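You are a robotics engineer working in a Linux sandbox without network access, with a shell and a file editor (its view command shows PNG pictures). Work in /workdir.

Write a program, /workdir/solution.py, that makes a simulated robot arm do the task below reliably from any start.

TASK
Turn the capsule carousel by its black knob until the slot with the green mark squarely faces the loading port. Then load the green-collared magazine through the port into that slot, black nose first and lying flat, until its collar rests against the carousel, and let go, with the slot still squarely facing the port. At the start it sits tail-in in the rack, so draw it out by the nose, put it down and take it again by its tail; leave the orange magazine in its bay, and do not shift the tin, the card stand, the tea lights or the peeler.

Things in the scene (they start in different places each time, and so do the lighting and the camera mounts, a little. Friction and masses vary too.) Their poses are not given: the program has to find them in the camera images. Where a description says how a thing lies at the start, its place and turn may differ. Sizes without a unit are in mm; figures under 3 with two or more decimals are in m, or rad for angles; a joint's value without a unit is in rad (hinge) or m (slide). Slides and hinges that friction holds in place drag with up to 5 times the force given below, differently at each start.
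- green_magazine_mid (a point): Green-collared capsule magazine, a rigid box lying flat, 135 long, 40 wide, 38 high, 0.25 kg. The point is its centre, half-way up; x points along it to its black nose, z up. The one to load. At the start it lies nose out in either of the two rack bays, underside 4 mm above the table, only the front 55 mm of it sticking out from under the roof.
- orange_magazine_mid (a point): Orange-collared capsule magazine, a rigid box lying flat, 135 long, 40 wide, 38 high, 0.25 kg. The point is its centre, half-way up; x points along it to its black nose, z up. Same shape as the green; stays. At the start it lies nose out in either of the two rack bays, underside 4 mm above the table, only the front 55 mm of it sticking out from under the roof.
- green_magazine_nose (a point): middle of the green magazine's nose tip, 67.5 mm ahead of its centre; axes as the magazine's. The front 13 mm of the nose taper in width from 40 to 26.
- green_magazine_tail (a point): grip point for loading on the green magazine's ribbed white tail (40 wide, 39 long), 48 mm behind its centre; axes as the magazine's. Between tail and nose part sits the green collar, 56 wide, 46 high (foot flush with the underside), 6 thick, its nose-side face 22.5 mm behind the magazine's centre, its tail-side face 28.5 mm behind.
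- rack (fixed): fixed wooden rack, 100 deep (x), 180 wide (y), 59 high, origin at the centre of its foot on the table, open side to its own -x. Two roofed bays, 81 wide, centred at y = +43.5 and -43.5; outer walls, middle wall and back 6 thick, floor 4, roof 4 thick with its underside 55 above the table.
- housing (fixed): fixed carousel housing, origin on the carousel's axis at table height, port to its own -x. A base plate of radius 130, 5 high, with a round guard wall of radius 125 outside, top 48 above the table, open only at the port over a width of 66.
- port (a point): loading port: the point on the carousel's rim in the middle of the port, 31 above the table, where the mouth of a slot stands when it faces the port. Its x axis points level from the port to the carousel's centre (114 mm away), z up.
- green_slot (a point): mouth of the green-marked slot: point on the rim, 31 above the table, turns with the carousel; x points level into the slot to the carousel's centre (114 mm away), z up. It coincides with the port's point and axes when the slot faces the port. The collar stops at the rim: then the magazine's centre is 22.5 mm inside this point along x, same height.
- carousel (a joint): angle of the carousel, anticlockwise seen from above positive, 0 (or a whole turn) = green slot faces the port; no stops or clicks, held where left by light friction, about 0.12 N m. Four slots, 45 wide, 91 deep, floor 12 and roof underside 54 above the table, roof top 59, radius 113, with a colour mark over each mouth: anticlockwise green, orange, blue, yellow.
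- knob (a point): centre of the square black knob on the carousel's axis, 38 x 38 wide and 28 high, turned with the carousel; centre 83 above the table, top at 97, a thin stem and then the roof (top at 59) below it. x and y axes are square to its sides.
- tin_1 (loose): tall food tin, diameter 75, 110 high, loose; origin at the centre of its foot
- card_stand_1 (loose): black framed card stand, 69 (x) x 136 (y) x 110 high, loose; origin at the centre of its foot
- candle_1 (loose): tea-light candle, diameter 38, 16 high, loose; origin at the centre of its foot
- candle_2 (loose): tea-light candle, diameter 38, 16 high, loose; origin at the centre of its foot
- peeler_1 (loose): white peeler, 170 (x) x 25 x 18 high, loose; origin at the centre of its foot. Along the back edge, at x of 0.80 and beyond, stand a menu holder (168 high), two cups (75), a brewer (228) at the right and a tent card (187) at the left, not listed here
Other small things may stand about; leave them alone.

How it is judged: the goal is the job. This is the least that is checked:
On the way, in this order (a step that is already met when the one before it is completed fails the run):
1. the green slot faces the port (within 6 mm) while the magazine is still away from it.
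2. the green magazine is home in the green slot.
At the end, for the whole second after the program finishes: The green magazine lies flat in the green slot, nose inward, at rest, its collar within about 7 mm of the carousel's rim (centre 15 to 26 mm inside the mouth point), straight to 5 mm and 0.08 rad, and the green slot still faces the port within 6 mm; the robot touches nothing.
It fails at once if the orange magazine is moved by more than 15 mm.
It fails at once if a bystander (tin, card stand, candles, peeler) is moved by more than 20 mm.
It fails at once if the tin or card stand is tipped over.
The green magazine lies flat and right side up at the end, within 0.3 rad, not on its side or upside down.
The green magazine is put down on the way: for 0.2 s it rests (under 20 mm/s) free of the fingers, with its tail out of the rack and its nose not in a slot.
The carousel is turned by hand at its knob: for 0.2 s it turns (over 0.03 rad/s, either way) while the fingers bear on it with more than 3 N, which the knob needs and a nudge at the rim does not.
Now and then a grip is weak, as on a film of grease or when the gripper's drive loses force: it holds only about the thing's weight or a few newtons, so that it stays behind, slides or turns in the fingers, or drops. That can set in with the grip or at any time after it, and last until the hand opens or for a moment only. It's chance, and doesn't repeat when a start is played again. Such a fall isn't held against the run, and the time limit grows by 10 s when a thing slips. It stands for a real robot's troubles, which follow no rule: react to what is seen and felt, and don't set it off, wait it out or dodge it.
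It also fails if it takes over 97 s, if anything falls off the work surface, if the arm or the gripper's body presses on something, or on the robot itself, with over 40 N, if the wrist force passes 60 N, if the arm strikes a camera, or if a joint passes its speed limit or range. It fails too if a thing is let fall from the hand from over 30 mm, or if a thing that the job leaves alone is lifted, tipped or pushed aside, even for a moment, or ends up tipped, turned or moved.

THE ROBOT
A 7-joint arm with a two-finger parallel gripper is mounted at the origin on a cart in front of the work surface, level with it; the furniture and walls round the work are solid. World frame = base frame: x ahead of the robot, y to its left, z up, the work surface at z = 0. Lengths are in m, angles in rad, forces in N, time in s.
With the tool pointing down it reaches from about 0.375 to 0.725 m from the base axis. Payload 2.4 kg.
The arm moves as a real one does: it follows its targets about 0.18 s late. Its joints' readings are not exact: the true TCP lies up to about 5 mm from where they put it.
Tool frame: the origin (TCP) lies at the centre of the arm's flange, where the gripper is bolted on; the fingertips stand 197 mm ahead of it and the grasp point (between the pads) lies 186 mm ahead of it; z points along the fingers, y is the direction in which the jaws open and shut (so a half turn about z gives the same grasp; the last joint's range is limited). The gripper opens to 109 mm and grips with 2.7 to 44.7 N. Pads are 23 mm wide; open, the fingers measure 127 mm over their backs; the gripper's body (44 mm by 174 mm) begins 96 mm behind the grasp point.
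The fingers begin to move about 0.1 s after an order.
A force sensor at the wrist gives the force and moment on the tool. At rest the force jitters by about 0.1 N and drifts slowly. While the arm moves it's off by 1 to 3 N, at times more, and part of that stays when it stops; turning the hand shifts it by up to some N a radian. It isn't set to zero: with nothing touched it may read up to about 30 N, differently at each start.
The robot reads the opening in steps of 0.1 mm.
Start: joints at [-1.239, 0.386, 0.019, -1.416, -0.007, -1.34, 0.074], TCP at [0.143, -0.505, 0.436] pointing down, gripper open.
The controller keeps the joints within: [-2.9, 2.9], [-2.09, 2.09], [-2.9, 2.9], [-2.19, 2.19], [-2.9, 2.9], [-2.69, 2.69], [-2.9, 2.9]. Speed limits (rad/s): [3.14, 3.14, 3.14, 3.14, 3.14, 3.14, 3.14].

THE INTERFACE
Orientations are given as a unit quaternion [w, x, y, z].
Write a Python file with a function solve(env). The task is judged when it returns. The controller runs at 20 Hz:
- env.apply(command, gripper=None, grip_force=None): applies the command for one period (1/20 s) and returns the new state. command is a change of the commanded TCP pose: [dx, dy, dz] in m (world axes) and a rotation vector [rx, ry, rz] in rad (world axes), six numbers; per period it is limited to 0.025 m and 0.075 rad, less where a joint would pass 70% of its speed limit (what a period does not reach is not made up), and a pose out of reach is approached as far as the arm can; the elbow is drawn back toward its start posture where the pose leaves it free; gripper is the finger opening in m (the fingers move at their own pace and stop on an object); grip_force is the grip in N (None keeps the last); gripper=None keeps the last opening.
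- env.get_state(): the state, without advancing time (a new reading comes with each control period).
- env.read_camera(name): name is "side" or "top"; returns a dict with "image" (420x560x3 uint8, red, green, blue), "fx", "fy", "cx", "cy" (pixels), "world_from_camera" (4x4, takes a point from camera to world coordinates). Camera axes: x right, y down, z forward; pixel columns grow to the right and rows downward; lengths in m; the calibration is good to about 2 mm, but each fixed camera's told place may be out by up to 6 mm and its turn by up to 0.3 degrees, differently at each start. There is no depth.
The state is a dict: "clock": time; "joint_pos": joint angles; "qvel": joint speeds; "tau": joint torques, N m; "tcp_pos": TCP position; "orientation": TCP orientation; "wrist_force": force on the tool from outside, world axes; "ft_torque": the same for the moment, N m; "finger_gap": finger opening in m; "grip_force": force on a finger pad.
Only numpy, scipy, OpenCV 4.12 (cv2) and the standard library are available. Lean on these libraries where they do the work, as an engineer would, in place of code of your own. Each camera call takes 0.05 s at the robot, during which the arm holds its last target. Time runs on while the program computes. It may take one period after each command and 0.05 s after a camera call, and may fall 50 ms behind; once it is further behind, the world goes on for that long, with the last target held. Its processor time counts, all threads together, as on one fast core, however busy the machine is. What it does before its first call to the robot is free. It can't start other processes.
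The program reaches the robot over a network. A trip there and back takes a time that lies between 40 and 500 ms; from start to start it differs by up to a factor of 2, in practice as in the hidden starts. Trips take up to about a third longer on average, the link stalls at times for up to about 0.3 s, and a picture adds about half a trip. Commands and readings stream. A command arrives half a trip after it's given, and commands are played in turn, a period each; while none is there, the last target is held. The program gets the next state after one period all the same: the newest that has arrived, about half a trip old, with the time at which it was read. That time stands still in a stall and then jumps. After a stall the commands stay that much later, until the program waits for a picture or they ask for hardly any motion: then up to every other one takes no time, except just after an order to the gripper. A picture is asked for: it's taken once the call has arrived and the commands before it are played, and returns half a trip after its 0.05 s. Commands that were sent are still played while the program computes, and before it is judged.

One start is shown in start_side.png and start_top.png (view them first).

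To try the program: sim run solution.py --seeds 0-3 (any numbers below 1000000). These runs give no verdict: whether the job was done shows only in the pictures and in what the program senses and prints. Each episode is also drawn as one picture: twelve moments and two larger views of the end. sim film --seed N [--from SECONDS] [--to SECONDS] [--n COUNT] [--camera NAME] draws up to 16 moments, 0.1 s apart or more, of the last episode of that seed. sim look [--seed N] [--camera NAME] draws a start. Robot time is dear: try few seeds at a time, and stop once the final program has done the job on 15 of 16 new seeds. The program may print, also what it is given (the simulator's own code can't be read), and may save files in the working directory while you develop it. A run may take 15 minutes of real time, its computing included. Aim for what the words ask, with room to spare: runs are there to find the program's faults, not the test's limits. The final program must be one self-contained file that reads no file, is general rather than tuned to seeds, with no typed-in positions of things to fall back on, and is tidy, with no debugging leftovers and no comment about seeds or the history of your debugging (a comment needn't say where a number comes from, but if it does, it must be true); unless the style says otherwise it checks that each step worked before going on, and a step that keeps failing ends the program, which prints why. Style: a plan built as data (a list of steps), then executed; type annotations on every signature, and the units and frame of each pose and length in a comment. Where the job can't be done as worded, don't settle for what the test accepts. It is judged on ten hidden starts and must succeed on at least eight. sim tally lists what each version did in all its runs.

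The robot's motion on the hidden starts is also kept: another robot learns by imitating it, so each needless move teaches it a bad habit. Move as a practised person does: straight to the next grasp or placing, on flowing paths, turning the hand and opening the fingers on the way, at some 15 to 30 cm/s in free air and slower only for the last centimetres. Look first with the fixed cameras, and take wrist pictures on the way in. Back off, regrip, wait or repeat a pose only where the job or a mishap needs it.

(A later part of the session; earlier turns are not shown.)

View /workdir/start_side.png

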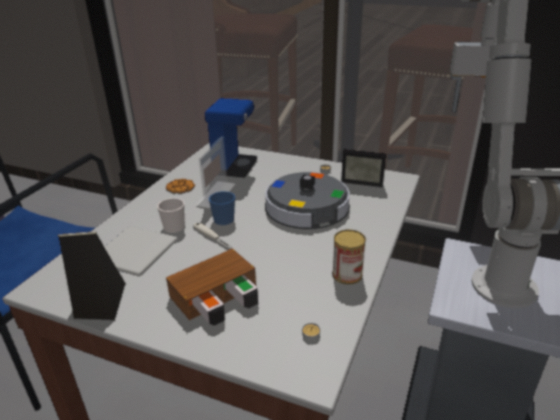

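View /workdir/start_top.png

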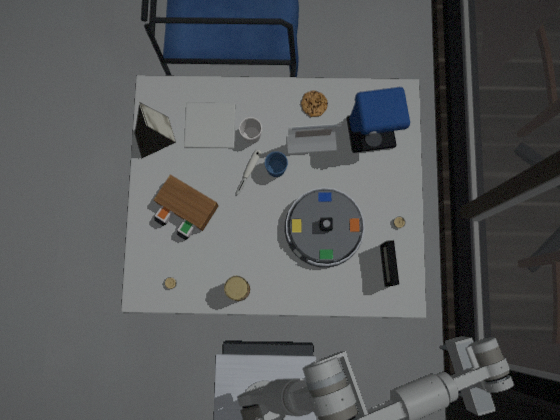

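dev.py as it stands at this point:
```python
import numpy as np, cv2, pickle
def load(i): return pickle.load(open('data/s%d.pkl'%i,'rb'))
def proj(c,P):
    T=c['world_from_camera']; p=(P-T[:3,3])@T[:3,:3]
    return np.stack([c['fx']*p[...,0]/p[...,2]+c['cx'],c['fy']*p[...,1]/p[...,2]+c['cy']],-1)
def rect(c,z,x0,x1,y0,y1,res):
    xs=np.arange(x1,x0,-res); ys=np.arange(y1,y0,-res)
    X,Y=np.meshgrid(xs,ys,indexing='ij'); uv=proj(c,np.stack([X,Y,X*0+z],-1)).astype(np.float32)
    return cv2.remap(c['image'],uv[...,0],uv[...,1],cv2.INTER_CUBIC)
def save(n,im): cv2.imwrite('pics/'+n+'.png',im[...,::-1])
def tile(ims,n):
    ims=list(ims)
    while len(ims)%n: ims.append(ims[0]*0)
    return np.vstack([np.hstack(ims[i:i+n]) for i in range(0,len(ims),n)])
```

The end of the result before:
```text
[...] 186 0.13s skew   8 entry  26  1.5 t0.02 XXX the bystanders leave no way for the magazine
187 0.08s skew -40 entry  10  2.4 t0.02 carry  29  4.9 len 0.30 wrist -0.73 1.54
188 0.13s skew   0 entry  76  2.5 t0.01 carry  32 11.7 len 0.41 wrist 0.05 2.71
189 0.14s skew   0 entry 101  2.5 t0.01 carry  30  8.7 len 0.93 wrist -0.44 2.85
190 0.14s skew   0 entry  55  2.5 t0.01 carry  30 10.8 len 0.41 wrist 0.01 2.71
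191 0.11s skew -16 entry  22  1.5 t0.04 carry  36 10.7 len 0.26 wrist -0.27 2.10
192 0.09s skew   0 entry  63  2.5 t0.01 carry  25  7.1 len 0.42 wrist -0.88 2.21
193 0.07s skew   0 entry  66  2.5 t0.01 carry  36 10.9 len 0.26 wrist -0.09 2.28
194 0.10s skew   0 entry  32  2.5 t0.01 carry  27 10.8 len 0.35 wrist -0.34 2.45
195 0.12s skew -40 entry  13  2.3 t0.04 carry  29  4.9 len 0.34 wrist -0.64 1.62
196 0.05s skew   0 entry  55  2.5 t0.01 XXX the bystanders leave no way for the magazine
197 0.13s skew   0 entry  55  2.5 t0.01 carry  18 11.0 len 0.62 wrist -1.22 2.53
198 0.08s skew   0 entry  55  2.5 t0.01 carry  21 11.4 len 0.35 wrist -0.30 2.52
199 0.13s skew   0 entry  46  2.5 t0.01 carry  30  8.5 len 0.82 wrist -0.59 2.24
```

```bash
cd /workdir; OMP_NUM_THREADS=1 python3 tplan.py 5 14 105 118 124 128 137 140 145 175 186 1 >/dev/null
```

View /workdir/pics/t.png

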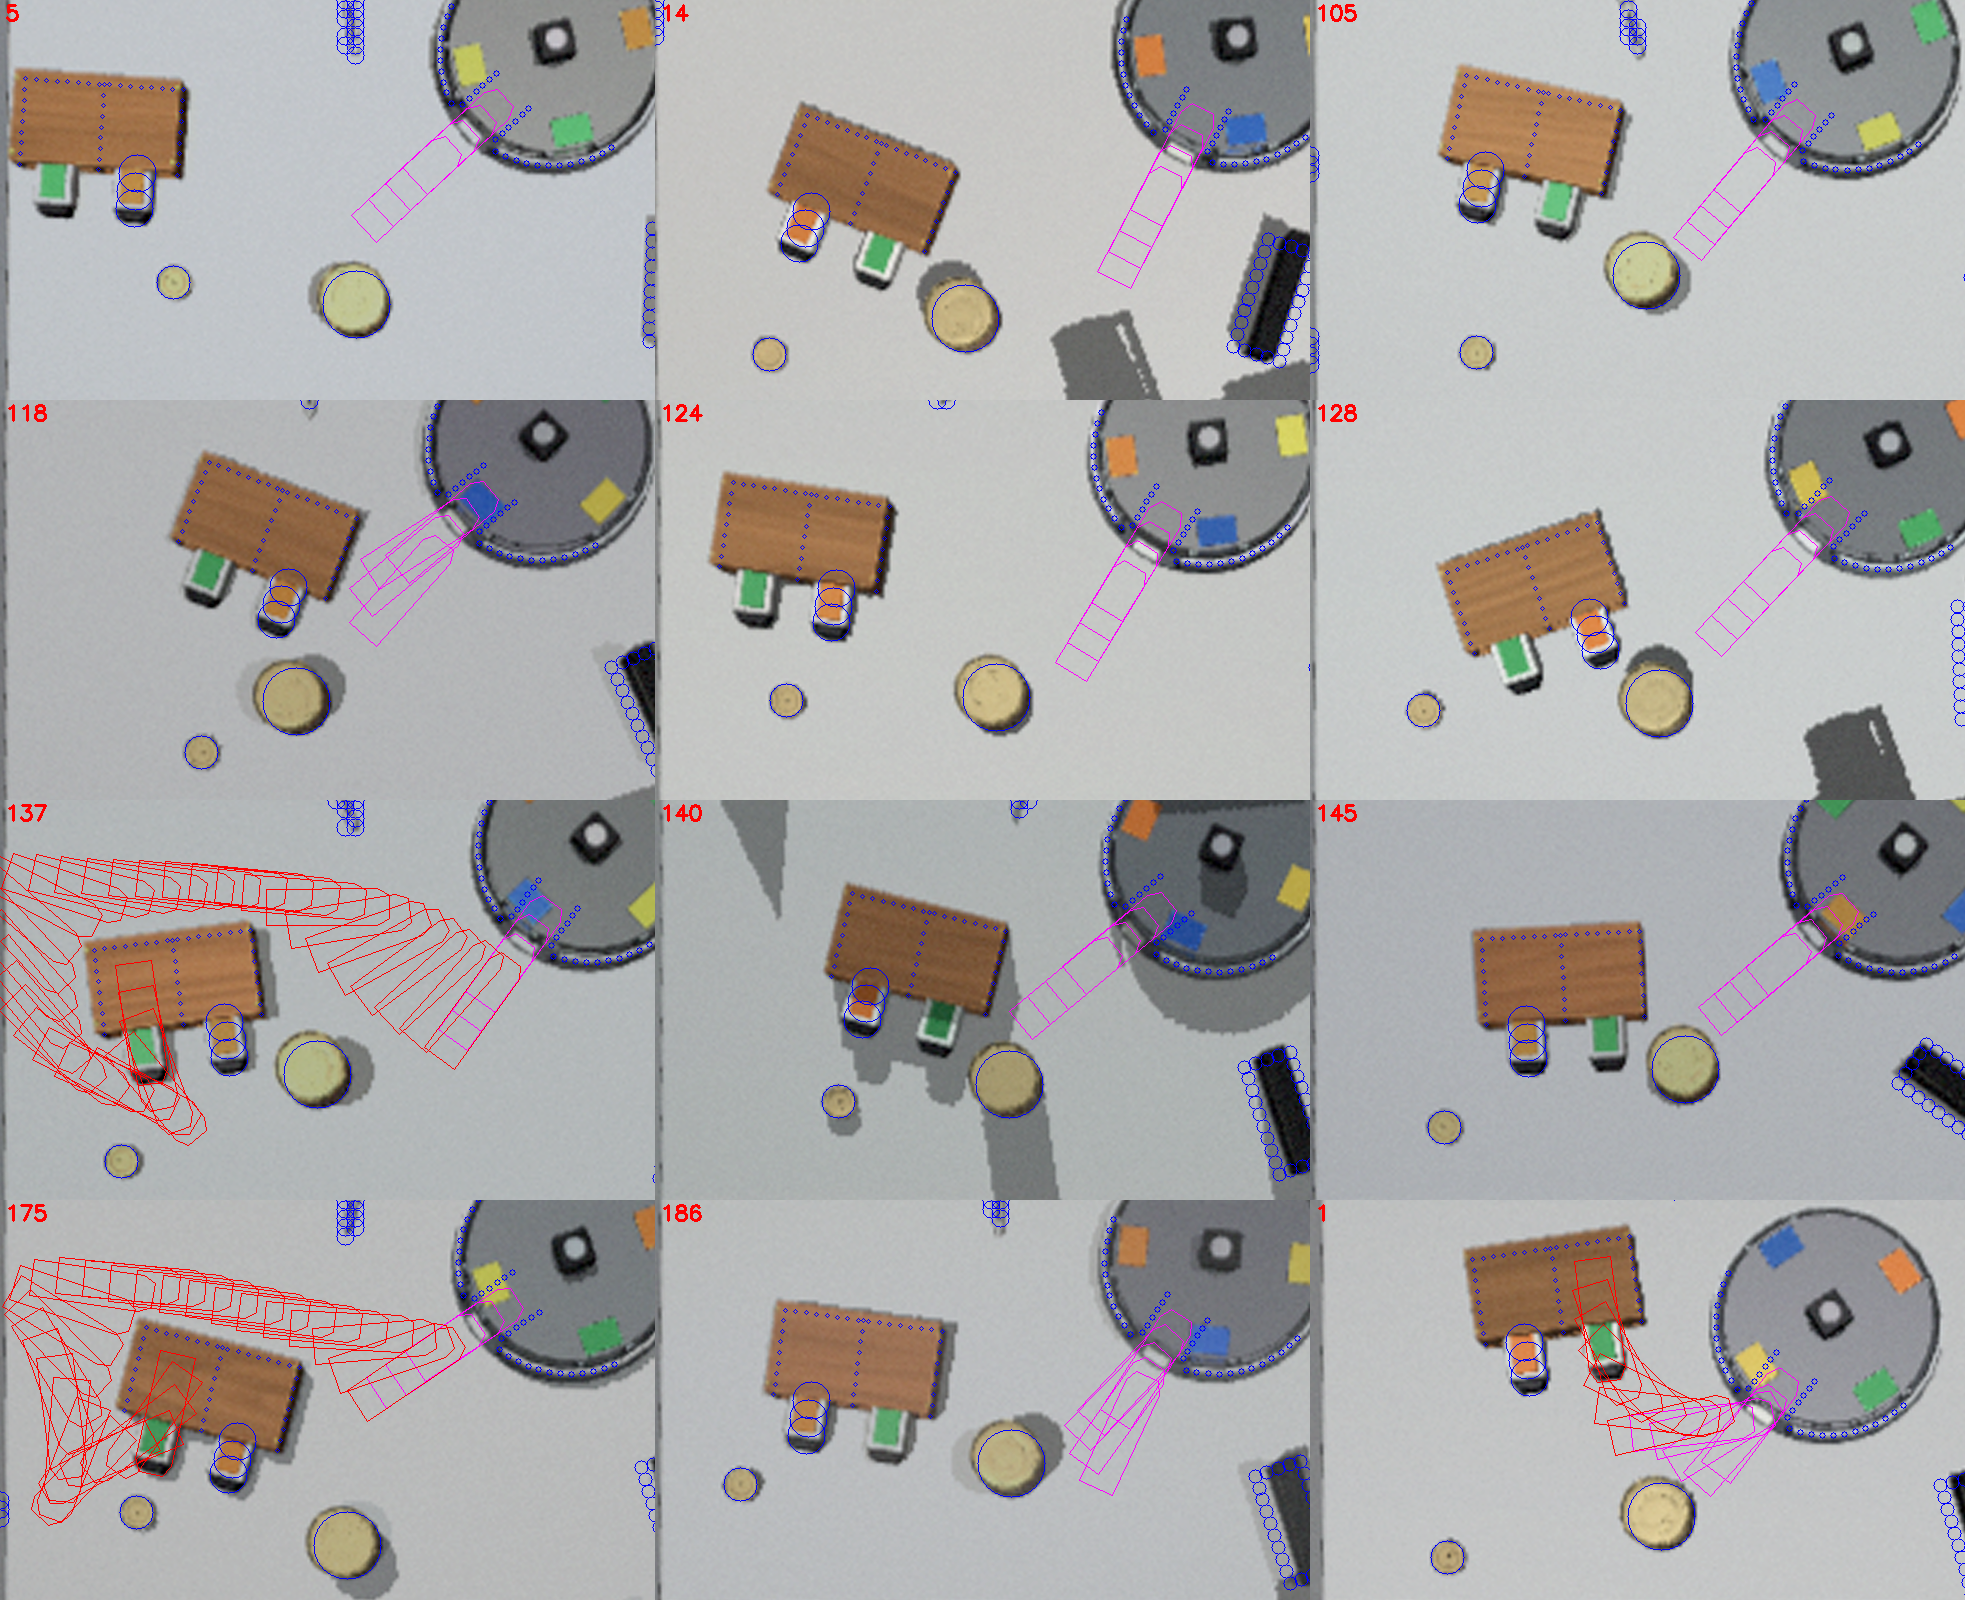

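```bash
cd /workdir; cat > exp2.py <<'E'
import numpy as np, pickle
from scipy.spatial.transform import Rotation as R
def solve(env):
    L=[]
    s=env.get_state()
    def pose(h):
        r=R.from_euler('z',h[3])*R.from_euler('y',h[4])*R.from_euler('x',np.pi); return h[:3]-r.apply([0,0,.186]),r
    cur=[np.array([.143,-.505,.25,-1.2947,0])]
    def step(h):
        p0,r0=pose(cur[0]);p,r=pose(h);cur[0]=h
        st=env.apply(np.r_[p-p0,(r*r0.inv()).as_rotvec()]);L.append((h,st));return st
    def move(h,T):
        h0=cur[0];h=np.array(h);n=int(T*20)
        for i in range(1,n+1): step(h0+(h-h0)*(.5-.5*np.cos(np.pi*i/n)))
        for i in range(10): st=step(h)
        p,r=pose(h)
        print(h,'err',np.round((st['tcp_pos']-p)*1e3,1),np.round((R.from_quat(st['orientation'],scalar_first=True)*r.inv()).as_rotvec(),4),'q',np.round(st['joint_pos'],2),np.round(st['wrist_force'],1))
    move([.48,-.12,.16,2.3,0],4.5)
    move([.48,-.12,.16,2.7,0],.8)
    move([.48,-.12,.16,2.9,0],.8)
    move([.48,-.12,.16,3.05,0],.8)
    move([.48,-.12,.16,2.6,0],.8)
    move([.36,0,.16,2.6,-.24],1.5)
    move([.30,0,.16,2.6,-.24],1.)
    pickle.dump(L,open('log/e2.pkl','wb'))
E
sim run exp2.py --seeds 12; cat > kin2.py <<'E'
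from dev import *
from scipy.spatial.transform import Rotation as R
St=[l[3] for l in pickle.load(open('log/e1.pkl','rb'))[0]]+[l[1] for l in pickle.load(open('log/e2.pkl','rb'))]
Q=np.array([s['joint_pos'] for s in St]);X=np.array([s['tcp_pos'] for s in St])
r=R.identity(len(Q));Rs=[]
for j,(a,sg) in enumerate(zip('zyzyzyz',(1,1,1,-1,1,-1,1))): r=r*R.from_euler(a,sg*Q[:,j]);Rs.append(r)
A=np.concatenate([np.tile(np.eye(3)[:,2:],(len(Q),1,1))]+[Rs[k].as_matrix()[:,:,c] for k,c in((0,[0,1]),(1,[0,2]),(2,[0,1]),(3,[0,2]),(4,[0,1]),(5,[0,2]))],2).reshape(-1,13)
w=np.linalg.lstsq(A,X.ravel(),rcond=None)[0];print(w.round(4),np.abs(A@w-X.ravel()).max())
E
python3 kin2.py
```

```text
seed 12: ran (15.1 s)
  peaks (forces smoothed over 0.04 s; joint_speed as a share of its limit): {'wrist_N': 0.5, 'joint_speed': 0.26}
  printed:
    [ 0.48 -0.12  0.16  2.3   0.  ] err [ 0.4 -0.2 -0.1] [-0.0002  0.0001  0.0005] q [-0.43  0.36  0.34 -1.73 -0.13 -1.08 -2.34] [ 7.5 16.8 -3.8]
    [ 0.48 -0.12  0.16  2.7   0.  ] err [ 0.8  0.  -0.5] [0.0006 0.0009 0.0003] q [-0.41  0.36  0.32 -1.73 -0.13 -1.08 -2.75] [ 7.1 17.4 -3.7]
    [ 0.48 -0.12  0.16  2.9   0.  ] err [ 0.1 -0.9 -0.1] [ 0.0001  0.0006 -0.001 ] q [-0.54  0.35  0.5  -1.76 -0.19 -1.08 -2.88] [ 6.9 17.2 -3.6]
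    [ 0.48 -0.12  0.16  3.05  0.  ] err [ 0.4 -0.   0.3] [-0.0006 -0.0008  0.0001] q [-0.8   0.36  0.86 -1.82 -0.3  -1.1  -2.89] [ 6.2 17.6 -3.9]
    [ 0.48 -0.12  0.16  2.6   0.  ] err [ 0.3 -0.2 -1. ] [0.0007 0.0019 0.0004] q [-0.62  0.35  0.6  -1.78 -0.22 -1.09 -2.54] [ 7.4 17.1 -4.2]
    [ 0.36  0.    0.16  2.6  -0.24] err [-0.6 -0.3  0.2] [-0.0008 -0.0001 -0.0002] q [-0.26  0.24  0.31 -1.91  0.06 -1.2  -2.58] [ 7.4 17.4 -3.6]
    [ 0.3   0.    0.16  2.6  -0.24] err [ 0.4 -0.  -0.1] [ 0.0001 -0.0003  0.0007] q [-0.15  0.15  0.15 -2.04  0.11 -1.16 -2.65] [ 6.8 17.1 -3.8]
seed 12 drawn, picture: /workdir/pics/film_18_12.png
1 run
[ 0.2257 -0.      0.0637  0.      0.4676 -0.     -0.0632  0.      0.356
 -0.     -0.0361 -0.      0.1411] 7.771561172376096e-16
```

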